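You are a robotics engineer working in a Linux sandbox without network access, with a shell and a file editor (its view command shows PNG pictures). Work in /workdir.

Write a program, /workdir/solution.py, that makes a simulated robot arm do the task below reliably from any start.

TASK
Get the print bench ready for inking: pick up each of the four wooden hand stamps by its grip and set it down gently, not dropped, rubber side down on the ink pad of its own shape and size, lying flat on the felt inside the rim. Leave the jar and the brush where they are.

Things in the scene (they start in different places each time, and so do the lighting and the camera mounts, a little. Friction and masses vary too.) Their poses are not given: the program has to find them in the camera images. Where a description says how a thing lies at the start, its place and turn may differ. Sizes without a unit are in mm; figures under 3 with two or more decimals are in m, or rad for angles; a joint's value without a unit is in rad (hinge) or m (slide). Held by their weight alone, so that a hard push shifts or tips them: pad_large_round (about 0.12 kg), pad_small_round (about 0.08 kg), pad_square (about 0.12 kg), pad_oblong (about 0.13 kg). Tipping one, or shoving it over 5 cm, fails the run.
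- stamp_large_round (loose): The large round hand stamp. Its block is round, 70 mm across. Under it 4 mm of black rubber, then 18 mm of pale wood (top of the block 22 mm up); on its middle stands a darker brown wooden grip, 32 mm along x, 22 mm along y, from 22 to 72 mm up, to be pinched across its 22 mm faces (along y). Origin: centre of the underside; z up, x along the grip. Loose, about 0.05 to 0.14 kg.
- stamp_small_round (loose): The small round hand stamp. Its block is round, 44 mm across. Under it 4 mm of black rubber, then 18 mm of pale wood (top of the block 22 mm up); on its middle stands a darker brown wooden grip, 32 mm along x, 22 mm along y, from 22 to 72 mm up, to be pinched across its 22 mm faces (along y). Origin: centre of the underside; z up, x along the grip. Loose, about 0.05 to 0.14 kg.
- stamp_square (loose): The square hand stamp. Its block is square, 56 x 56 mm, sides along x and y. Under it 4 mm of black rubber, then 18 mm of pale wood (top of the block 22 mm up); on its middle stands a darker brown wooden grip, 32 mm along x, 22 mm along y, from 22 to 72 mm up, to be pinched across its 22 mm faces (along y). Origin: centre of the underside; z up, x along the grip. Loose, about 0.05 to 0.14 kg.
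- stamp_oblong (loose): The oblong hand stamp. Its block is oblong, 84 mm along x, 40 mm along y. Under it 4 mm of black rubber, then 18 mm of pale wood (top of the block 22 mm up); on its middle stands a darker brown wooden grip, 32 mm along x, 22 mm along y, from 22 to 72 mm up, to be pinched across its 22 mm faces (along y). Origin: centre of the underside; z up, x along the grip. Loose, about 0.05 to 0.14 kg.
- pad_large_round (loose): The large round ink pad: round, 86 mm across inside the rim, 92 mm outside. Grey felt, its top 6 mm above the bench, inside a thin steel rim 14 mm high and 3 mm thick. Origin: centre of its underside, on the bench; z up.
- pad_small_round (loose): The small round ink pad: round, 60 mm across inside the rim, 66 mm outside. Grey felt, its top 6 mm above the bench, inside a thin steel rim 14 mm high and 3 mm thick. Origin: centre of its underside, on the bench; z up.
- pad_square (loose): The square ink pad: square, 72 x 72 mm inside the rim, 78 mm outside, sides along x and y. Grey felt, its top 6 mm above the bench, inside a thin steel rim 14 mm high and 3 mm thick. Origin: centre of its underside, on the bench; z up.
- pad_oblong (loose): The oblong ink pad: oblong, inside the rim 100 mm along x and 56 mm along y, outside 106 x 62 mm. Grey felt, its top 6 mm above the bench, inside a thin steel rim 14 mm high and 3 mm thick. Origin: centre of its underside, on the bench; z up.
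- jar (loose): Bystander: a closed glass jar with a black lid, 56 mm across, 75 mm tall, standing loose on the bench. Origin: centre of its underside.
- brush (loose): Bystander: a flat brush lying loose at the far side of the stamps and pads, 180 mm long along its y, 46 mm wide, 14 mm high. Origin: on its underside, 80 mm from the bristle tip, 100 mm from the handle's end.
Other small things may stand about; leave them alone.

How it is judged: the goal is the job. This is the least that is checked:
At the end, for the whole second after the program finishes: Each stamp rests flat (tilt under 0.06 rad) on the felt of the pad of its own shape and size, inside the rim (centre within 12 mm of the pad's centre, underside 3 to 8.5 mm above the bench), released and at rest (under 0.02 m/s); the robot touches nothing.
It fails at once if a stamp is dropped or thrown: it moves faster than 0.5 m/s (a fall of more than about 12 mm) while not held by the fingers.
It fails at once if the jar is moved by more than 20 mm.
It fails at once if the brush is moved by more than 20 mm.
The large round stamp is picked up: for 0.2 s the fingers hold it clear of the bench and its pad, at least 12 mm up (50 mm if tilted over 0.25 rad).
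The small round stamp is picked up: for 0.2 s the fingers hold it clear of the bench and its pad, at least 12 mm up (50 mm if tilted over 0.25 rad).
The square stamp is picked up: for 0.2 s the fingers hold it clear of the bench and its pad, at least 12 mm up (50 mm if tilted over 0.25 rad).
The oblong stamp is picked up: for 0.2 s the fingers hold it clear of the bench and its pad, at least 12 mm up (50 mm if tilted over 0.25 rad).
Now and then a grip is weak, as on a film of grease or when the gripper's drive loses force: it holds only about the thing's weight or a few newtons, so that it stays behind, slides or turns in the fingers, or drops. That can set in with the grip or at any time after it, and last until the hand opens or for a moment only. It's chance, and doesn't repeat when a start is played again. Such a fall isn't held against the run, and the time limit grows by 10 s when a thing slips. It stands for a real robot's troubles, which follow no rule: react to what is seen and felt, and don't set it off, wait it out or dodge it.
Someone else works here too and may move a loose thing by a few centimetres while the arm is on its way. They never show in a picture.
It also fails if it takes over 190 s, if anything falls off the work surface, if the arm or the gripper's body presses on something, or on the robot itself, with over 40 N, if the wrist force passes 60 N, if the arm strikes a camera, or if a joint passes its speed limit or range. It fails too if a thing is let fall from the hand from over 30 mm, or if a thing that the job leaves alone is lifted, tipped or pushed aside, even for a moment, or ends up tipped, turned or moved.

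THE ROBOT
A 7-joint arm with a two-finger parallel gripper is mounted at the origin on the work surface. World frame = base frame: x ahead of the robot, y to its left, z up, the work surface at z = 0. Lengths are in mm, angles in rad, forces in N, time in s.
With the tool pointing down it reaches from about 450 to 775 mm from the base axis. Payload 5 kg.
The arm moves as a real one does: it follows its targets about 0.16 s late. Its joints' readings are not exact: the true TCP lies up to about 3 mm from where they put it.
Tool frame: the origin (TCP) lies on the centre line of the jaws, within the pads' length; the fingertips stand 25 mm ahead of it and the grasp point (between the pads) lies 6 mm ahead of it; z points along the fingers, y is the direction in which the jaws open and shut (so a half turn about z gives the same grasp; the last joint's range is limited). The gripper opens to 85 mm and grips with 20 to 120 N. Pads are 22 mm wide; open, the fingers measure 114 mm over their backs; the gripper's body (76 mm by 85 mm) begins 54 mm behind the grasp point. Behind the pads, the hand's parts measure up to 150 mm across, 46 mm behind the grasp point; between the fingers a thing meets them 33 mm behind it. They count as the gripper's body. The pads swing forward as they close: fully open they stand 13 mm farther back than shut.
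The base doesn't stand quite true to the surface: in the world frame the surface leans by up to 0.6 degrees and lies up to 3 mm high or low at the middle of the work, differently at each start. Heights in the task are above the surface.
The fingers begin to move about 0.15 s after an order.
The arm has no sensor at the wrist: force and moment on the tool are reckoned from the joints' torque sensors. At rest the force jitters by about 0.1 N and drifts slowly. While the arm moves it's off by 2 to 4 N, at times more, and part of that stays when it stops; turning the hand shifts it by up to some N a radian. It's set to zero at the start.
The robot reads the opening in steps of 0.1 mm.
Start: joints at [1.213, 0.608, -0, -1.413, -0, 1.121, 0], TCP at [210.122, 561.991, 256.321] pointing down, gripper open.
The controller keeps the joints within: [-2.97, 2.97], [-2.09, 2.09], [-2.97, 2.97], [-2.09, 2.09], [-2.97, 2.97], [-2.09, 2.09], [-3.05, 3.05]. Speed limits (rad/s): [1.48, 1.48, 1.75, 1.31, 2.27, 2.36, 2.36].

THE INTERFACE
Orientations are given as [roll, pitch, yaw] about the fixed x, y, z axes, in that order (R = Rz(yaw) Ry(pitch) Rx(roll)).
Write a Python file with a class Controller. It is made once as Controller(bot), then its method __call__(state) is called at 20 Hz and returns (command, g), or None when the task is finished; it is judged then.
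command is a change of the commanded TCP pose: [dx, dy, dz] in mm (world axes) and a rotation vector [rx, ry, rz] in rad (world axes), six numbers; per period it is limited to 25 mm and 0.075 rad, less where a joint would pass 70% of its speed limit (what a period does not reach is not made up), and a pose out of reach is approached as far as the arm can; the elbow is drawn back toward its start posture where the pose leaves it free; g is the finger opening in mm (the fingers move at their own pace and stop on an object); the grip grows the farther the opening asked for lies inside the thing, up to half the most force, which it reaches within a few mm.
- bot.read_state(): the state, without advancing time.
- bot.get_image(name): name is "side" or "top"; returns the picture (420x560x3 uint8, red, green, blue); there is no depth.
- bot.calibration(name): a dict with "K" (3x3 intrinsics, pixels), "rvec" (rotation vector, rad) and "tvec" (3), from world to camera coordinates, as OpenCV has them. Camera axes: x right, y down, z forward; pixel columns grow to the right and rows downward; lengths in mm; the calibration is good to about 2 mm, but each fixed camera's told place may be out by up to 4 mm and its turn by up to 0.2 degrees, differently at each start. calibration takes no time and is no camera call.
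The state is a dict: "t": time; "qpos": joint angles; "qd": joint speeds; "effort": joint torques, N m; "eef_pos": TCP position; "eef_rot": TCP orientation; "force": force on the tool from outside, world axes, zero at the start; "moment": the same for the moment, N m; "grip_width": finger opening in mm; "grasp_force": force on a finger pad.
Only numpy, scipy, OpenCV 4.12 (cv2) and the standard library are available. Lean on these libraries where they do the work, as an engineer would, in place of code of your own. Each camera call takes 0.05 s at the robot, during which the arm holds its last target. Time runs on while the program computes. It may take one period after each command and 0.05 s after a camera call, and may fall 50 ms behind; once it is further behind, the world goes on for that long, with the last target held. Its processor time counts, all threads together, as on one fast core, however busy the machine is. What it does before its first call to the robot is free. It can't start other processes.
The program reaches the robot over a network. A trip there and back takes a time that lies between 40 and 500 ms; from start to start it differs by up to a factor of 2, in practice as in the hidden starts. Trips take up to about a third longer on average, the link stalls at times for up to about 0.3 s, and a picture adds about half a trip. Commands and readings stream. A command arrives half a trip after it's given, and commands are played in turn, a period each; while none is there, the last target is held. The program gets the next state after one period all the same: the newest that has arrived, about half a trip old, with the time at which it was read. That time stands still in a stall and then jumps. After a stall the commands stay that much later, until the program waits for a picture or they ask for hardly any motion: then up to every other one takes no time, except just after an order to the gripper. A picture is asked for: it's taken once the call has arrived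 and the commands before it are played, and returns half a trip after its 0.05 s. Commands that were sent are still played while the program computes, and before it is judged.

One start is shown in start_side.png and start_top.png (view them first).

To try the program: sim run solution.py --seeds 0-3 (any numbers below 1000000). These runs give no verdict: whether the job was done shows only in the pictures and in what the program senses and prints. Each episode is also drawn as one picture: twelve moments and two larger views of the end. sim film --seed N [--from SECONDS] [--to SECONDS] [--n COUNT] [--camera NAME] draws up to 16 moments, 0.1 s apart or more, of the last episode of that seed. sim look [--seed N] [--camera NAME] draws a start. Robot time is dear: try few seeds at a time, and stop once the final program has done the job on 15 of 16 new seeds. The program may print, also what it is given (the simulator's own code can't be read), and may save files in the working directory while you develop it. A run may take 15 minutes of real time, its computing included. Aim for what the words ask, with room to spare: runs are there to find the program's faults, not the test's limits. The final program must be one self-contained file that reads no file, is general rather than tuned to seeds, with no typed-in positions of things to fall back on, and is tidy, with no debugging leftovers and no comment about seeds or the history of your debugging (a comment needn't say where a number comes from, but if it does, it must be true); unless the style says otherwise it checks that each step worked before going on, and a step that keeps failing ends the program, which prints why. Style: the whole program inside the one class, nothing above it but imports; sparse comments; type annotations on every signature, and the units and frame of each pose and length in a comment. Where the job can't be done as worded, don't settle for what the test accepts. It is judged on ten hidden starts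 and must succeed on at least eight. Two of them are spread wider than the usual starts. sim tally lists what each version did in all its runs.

View /workdir/start_side.png

View /workdir/start_top.png

```bash
cd /workdir; ls -la; sim --help; sim run --help; sim look --help; nproc; python3 -V
```

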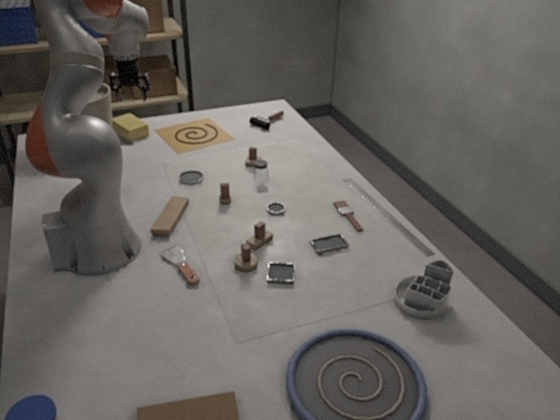

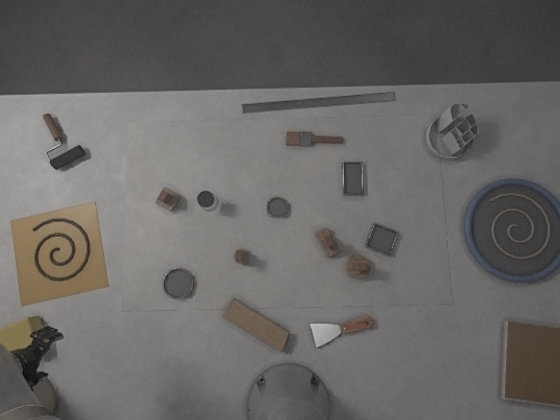

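```text
total 600
drwxr-xr-x  3 agent agent   4096 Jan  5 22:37 .
drwxr-xr-x 23 root  root    4096 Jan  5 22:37 ..
drwxr-xr-x  2 agent agent   4096 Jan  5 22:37 pics
-rw-r--r--  1 agent agent 322461 Jan  1  1970 start_side.png
-rw-r--r--  1 agent agent 274553 Jan  1  1970 start_top.png
usage: sim [-h] {run,look,film,tally} ...

positional arguments:
  {run,look,film,tally}

options:
  -h, --help            show this help message and exit
usage: sim run [-h] [--seeds SEEDS] [--film] program

positional arguments:
  program

options:
  -h, --help     show this help message and exit
  --seeds SEEDS
  --film
usage: sim look [-h] [--seed SEED] [--camera CAMERA]

options:
  -h, --help       show this help message and exit
  --seed SEED
  --camera CAMERA
4
Python 3.13.15
```

```bash
cd /workdir; mkdir -p data; cat > grab.py <<'E'
import numpy as np, pickle, time, os
class Controller:
    def __init__(s,bot):
        s.bot=bot
        d={'cal':{n:bot.calibration(n) for n in('top','side')},'img':{'top':[],'side':[]}}
        print(d['cal']); print(bot.read_state())
        for i in range(4):
            for n in('top','side'):
                d['img'][n].append(bot.get_image(n)); print(bot.read_state()['t'],end=' ')
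        pickle.dump(d,open('data/g_%d.pkl'%(abs(d['cal']['top']['tvec'][0])*1000),'wb'))
    def __call__(s,st): return None
E
sim run grab.py --seeds 0-2; ls data pics; for i in 3 4 5 6 7 8; do sim look --seed $i --camera top; done
```

```text
seed 0: ran (3.02 s)
  peaks (forces smoothed over 0.04 s; joint_speed as a share of its limit): {'wrist_N': 0.02, 'joint_speed': 0.0}
  printed:
    {'top': {'K': array([[385.70757715,   0.        , 279.29020753],
           [  0.        , 385.70757715, 211.22701032],
           [  0.        ,   0.        ,   1.        ]]), 'rvec': array([ 2.14344879, -2.15665382,  0.14207453]), 'tvec': array([ -11.31057005,  561.16405591, 1103.18587821])}, 'side': {'K': array([[514.29702774,   0.        , 268.53511601],
           [  0.        , 514.29702774, 209.41337245],
           [  0.        ,   0.        ,   1.        ]]), 'rvec': array([ 2.11056215, -0.38625821,  0.22112751]), 'tvec': array([-531.72356423,  130.8442011 , 1573.65116407])}}
    {'t': 0.0, 'qpos': array([ 1.21299869e+00,  6.07799389e-01,  2.64908169e-06, -1.41319915e+00,
           -6.54369792e-08,  1.12059797e+00,  2.61810392e-06]), 'qd': array([-0.00177805, -0.000538  , -0.00145662,  0.00019987,  0.00062297,
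            0.00214414,  0.00022672]), 'effort': array([-1.37288008e-01, -5.84034902e+01, -5.90777119e-01,  2.37831220e+01,
           -6.40086579e-01,  3.29117706e-02,  4.17344395e-03]), 'eef_pos': array([210.12203454, 561.9922287 , 256.32176745]), 'eef_rot': array([-3.14159120e+00,  3.85964512e-06,  1.21299827e+00]), 'force': array([0., 0., 0.]), 'moment': array([-0.00266473, -0.00172365, -0.00400818]), 'grasp_force': 0.0, 'grip_width': 85.392}
    0.1667 0.3667 0.5917 0.7917 1.0167 1.2333 1.4417 1.6667 
seed 1: ran (2.95 s)
  peaks (forces smoothed over 0.04 s; joint_speed as a share of its limit): {'wrist_N': 0.03, 'joint_speed': 0.0}
  printed:
    {'top': {'K': array([[385.70757715,   0.        , 279.29020753],
           [  0.        , 385.70757715, 211.22701032],
           [  0.        ,   0.        ,   1.        ]]), 'rvec': array([ 2.12916541, -2.17258598,  0.14603003]), 'tvec': array([   9.14377946,  559.36008523, 1124.44338429])}, 'side': {'K': array([[514.29702774,   0.        , 268.53511601],
           [  0.        , 514.29702774, 209.41337245],
           [  0.        ,   0.        ,   1.        ]]), 'rvec': array([ 2.11776254, -0.43108454,  0.19039409]), 'tvec': array([-519.43593987,  156.83198615, 1572.71299487])}}
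    {'t': 0.0, 'qpos': array([ 1.21300042e+00,  6.07800936e-01,  3.11997562e-07, -1.41320075e+00,
            3.90423588e-07,  1.12060212e+00, -7.31363484e-07]), 'qd': array([-0.0014567 , -0.00025887,  0.00172535,  0.00117677,  0.00089222,
            0.00101473,  0.0007574 ]), 'effort': array([-4.55220069e-01, -5.80982621e+01, -7.34249723e-01,  2.39113482e+01,
           -6.52736700e-01,  1.05926686e-02,  4.11249186e-03]), 'eef_pos': array([210.12145599, 561.99029042, 256.32026185]), 'eef_rot': array([-3.14159212e+00,  1.11586789e-05,  1.21300124e+00]), 'force': array([0., 0., 0.]), 'moment': array([ 0.00395531, -0.00904958,  0.00267741]), 'grasp_force': 0.0, 'grip_width': 85.392}
    0.1583 0.3667 0.575 0.775 0.9833 1.1833 1.3833 1.6 
seed 2: ran (3.39 s)
  peaks (forces smoothed over 0.04 s; joint_speed as a share of its limit): {'wrist_N': 0.02, 'joint_speed': 0.0}
  printed:
    {'top': {'K': array([[385.70757715,   0.        , 279.29020753],
           [  0.        , 385.70757715, 211.22701032],
           [  0.        ,   0.        ,   1.        ]]), 'rvec': array([ 2.17501047, -2.14001411,  0.17259743]), 'tvec': array([ -22.13365581,  562.30291001, 1123.22076268])}, 'side': {'K': array([[514.29702774,   0.        , 268.53511601],
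           [  0.        , 514.29702774, 209.41337245],
           [  0.        ,   0.        ,   1.        ]]), 'rvec': array([ 2.12869694, -0.40226049,  0.22871735]), 'tvec': array([-539.11443063,  133.2069835 , 1575.54948047])}}
    {'t': 0.0, 'qpos': array([ 1.21300237e+00,  6.07800969e-01,  1.42155832e-06, -1.41319931e+00,
           -1.43089147e-06,  1.12060330e+00,  2.99879037e-07]), 'qd': array([ 0.00109534,  0.0005434 ,  0.00084214, -0.0012714 ,  0.00101473,
            0.00055378,  0.00011497]), 'effort': array([-5.91286180e-02, -5.84712402e+01, -5.60052210e-01,  2.37538622e+01,
           -6.35263696e-01,  3.89290137e-02, -7.15324817e-04]), 'eef_pos': array([210.12032006, 561.99106137, 256.32076337]), 'eef_rot': array([3.14159218e+00, 1.09162603e-05, 1.21300386e+00]), 'force': array([0., 0., 0.]), 'moment': array([ 0.00099613,  0.00519689, -0.00283042]), 'grasp_force': 0.0, 'grip_width': 85.392}
    0.1833 0.45 0.7 0.9583 1.2417 1.4917 1.7667 2.025 
3 run
data:
g_11310.pkl
g_22133.pkl
g_9143.pkl

pics:
picture: /workdir/pics/look_1.png
picture: /workdir/pics/look_2.png
picture: /workdir/pics/look_3.png
picture: /workdir/pics/look_4.png
picture: /workdir/pics/look_5.png
picture: /workdir/pics/look_6.png
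```

```bash
cd /workdir; cat > v.py <<'E'
import pickle,glob,cv2,numpy as np
rows=[]
for f in sorted(glob.glob('data/g_*.pkl')):
    d=pickle.load(open(f,'rb'))
    for n in d['cal']:
        c=d['cal'][n];R=cv2.Rodrigues(c['rvec'])[0];print(n,-R.T@c['tvec'], np.std(np.array(d['img'][n],float),0,ddof=1).mean())
    t=np.mean(d['img']['top'],0)[120:320,140:420];s=np.mean(d['img']['side'],0)[130:300,150:388]
    rows.append(np.hstack([cv2.resize(x,(980,700),interpolation=cv2.INTER_CUBIC) for x in(t,s)]))
cv2.imwrite('a.png',np.clip(np.vstack(rows)[...,::-1]*1.4,0,255))
im=[cv2.imread(f'pics/look_{i}.png') for i in range(1,7)];print(im[0].shape)
cv2.imwrite('b.png',np.vstack([np.hstack(im[:3]),np.hstack(im[3:])]))
E
python3 v.py
```

View /workdir/a.png

View /workdir/b.png

```text
top [ 407.44872127  -17.78962283 1168.64073922] 1.4505920283904892
side [   41.06280545 -1362.11433219   958.74216135] 2.355045437176967
top [ 399.79486956    8.17909165 1190.96452835] 1.4790955863700024
side [   34.38237641 -1346.41462289   988.29659042] 2.4546536694306775
top [ 4.02066231e+02 -8.15224548e-01  1.18982449e+03] 1.4316149625636239
side [   48.52646565 -1341.68336707   982.53094425] 2.1043045766703883
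(420, 560, 3)
[ WARN:0@0.465] global loadsave.cpp:1063 imwrite_ Unsupported depth image for selected encoder is fallbacked to CV_8U.
```

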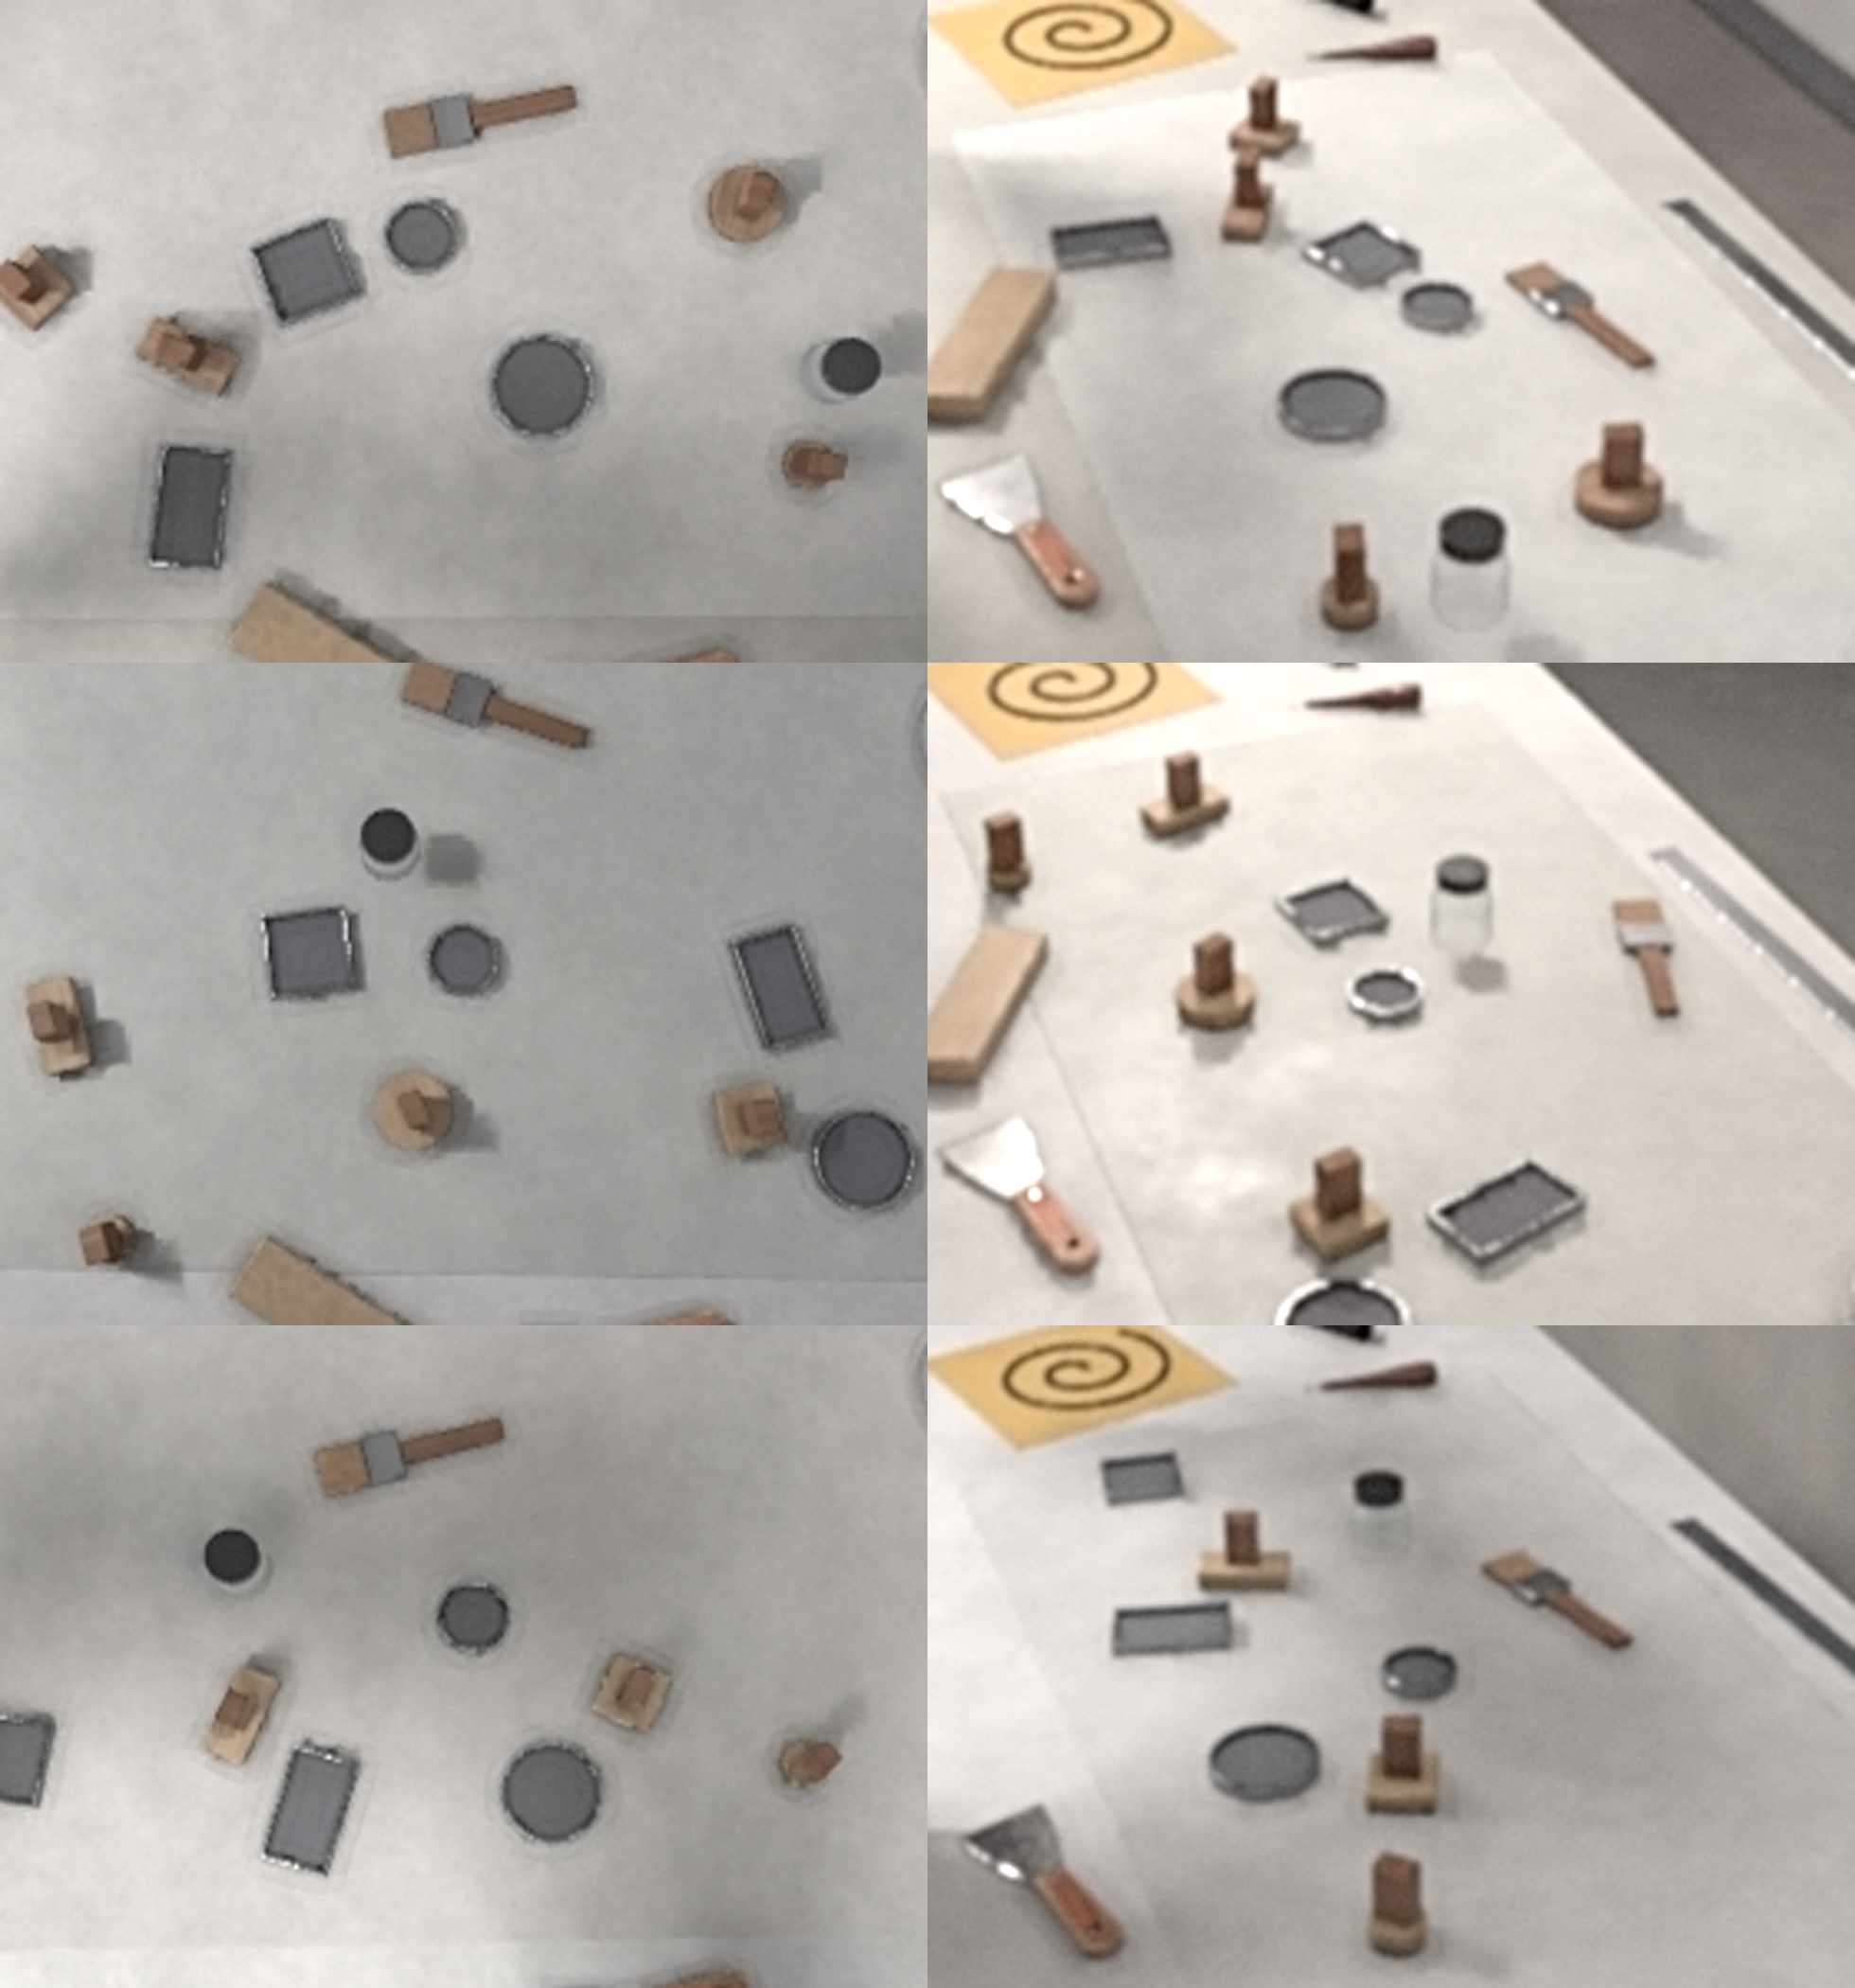

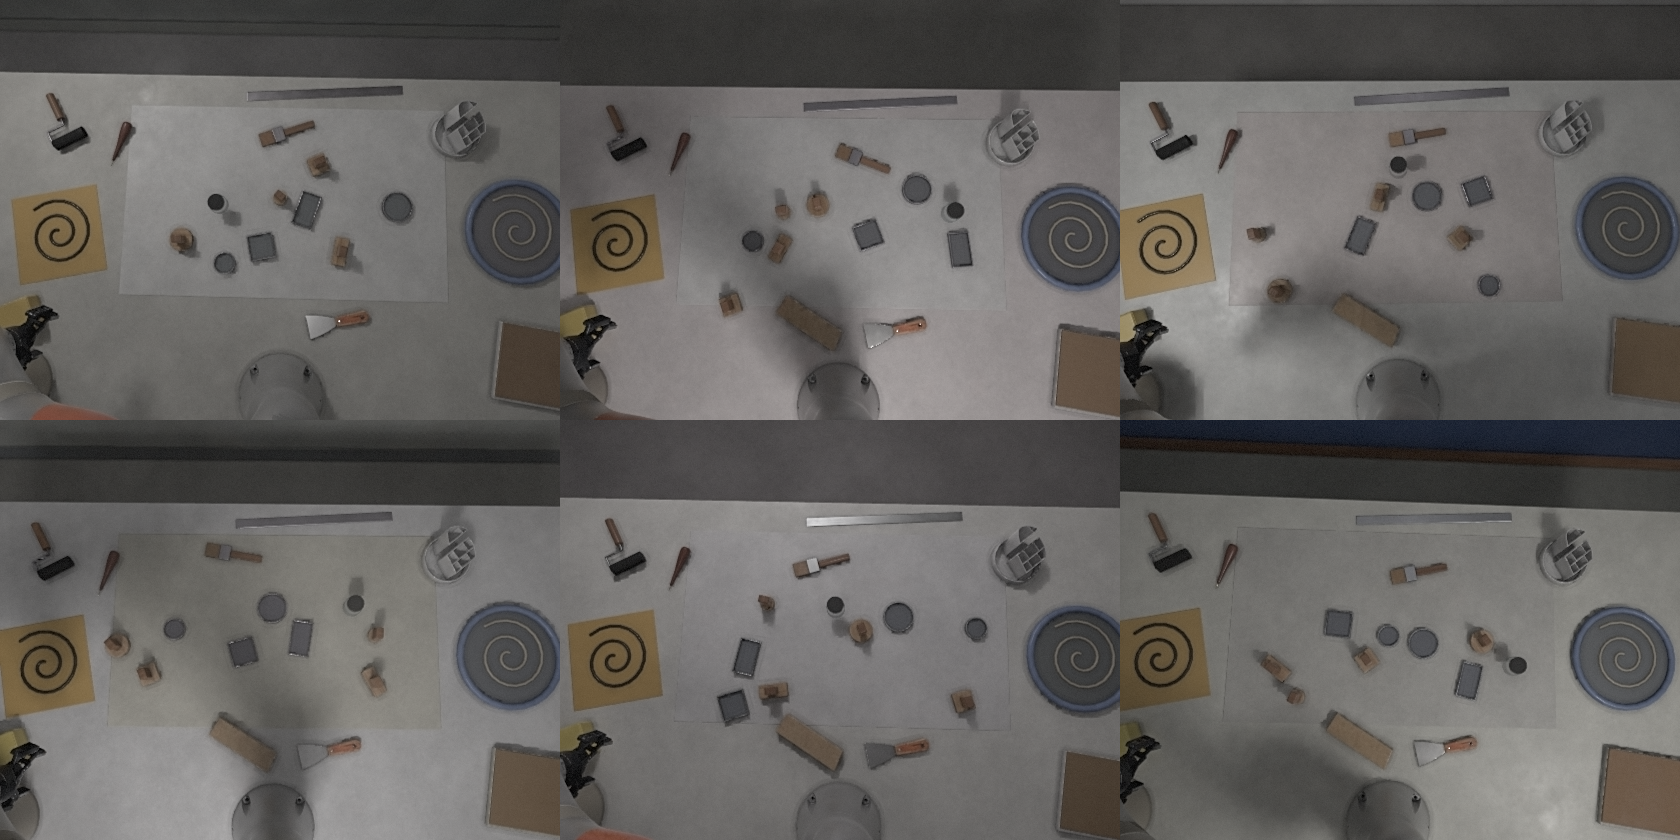

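```bash
cd /workdir; sed -i "s/range(4)/range(2)/; /print(d\['cal'\])/d" grab.py; sim run grab.py --seeds 3-16 | grep -v peaks | grep -v printed | paste - - ; cat > v.py <<'E'
import pickle,glob,cv2,numpy as np
d=pickle.load(open('data/g_9143.pkl','rb'))
rows=[]
for im in (d['img']['top'][0][190:290,260:400],d['img']['side'][0][200:300,210:350]):
    y=cv2.cvtColor(im,cv2.COLOR_RGB2YCrCb).astype(float)
    ch=[im[...,::-1]*1.4]+[np.dstack([c]*3) for c in ((y[...,1]-y[...,2])*5+50,)]
    rows.append(np.hstack([cv2.resize(c,None,fx=7,fy=7,interpolation=cv2.INTER_NEAREST) for c in ch]))
cv2.imwrite('a.png',np.clip(np.vstack(rows),0,255).astype('u1'))
E
python3 v.py
```

View /workdir/a.png

```text
seed 3: ran (2.61 s)	    0.2333 0.55 0.8833 1.2167 
seed 4: ran (2.48 s)	    0.225 0.5083 0.8 1.1083 
seed 5: ran (2.23 s)	    0.1667 0.3917 0.6333 0.8667 
seed 6: ran (2.36 s)	    0.1917 0.4583 0.725 0.9917 
seed 7: ran (2.61 s)	    0.2333 0.5583 0.8833 1.2167 
seed 8: ran (2.26 s)	    0.1833 0.425 0.6583 0.8917 
seed 9: ran (2.56 s)	    0.225 0.5333 0.8667 1.1667 
seed 10: ran (2.09 s)	    0.15 0.3417 0.5417 0.7417 
seed 11: ran (2.5 s)	    0.225 0.525 0.8333 1.1167 
seed 12: ran (2.36 s)	    0.1833 0.4583 0.725 0.9917 
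seed 13: ran (2.49 s)	    0.225 0.525 0.8083 1.1083 
seed 14: ran (2.43 s)	    0.2083 0.4833 0.775 1.05 
seed 15: ran (2.28 s)	    0.1833 0.425 0.675 0.9083 
seed 16: ran (2.22 s)	    0.175 0.4 0.6333 0.8583 
14 run
```

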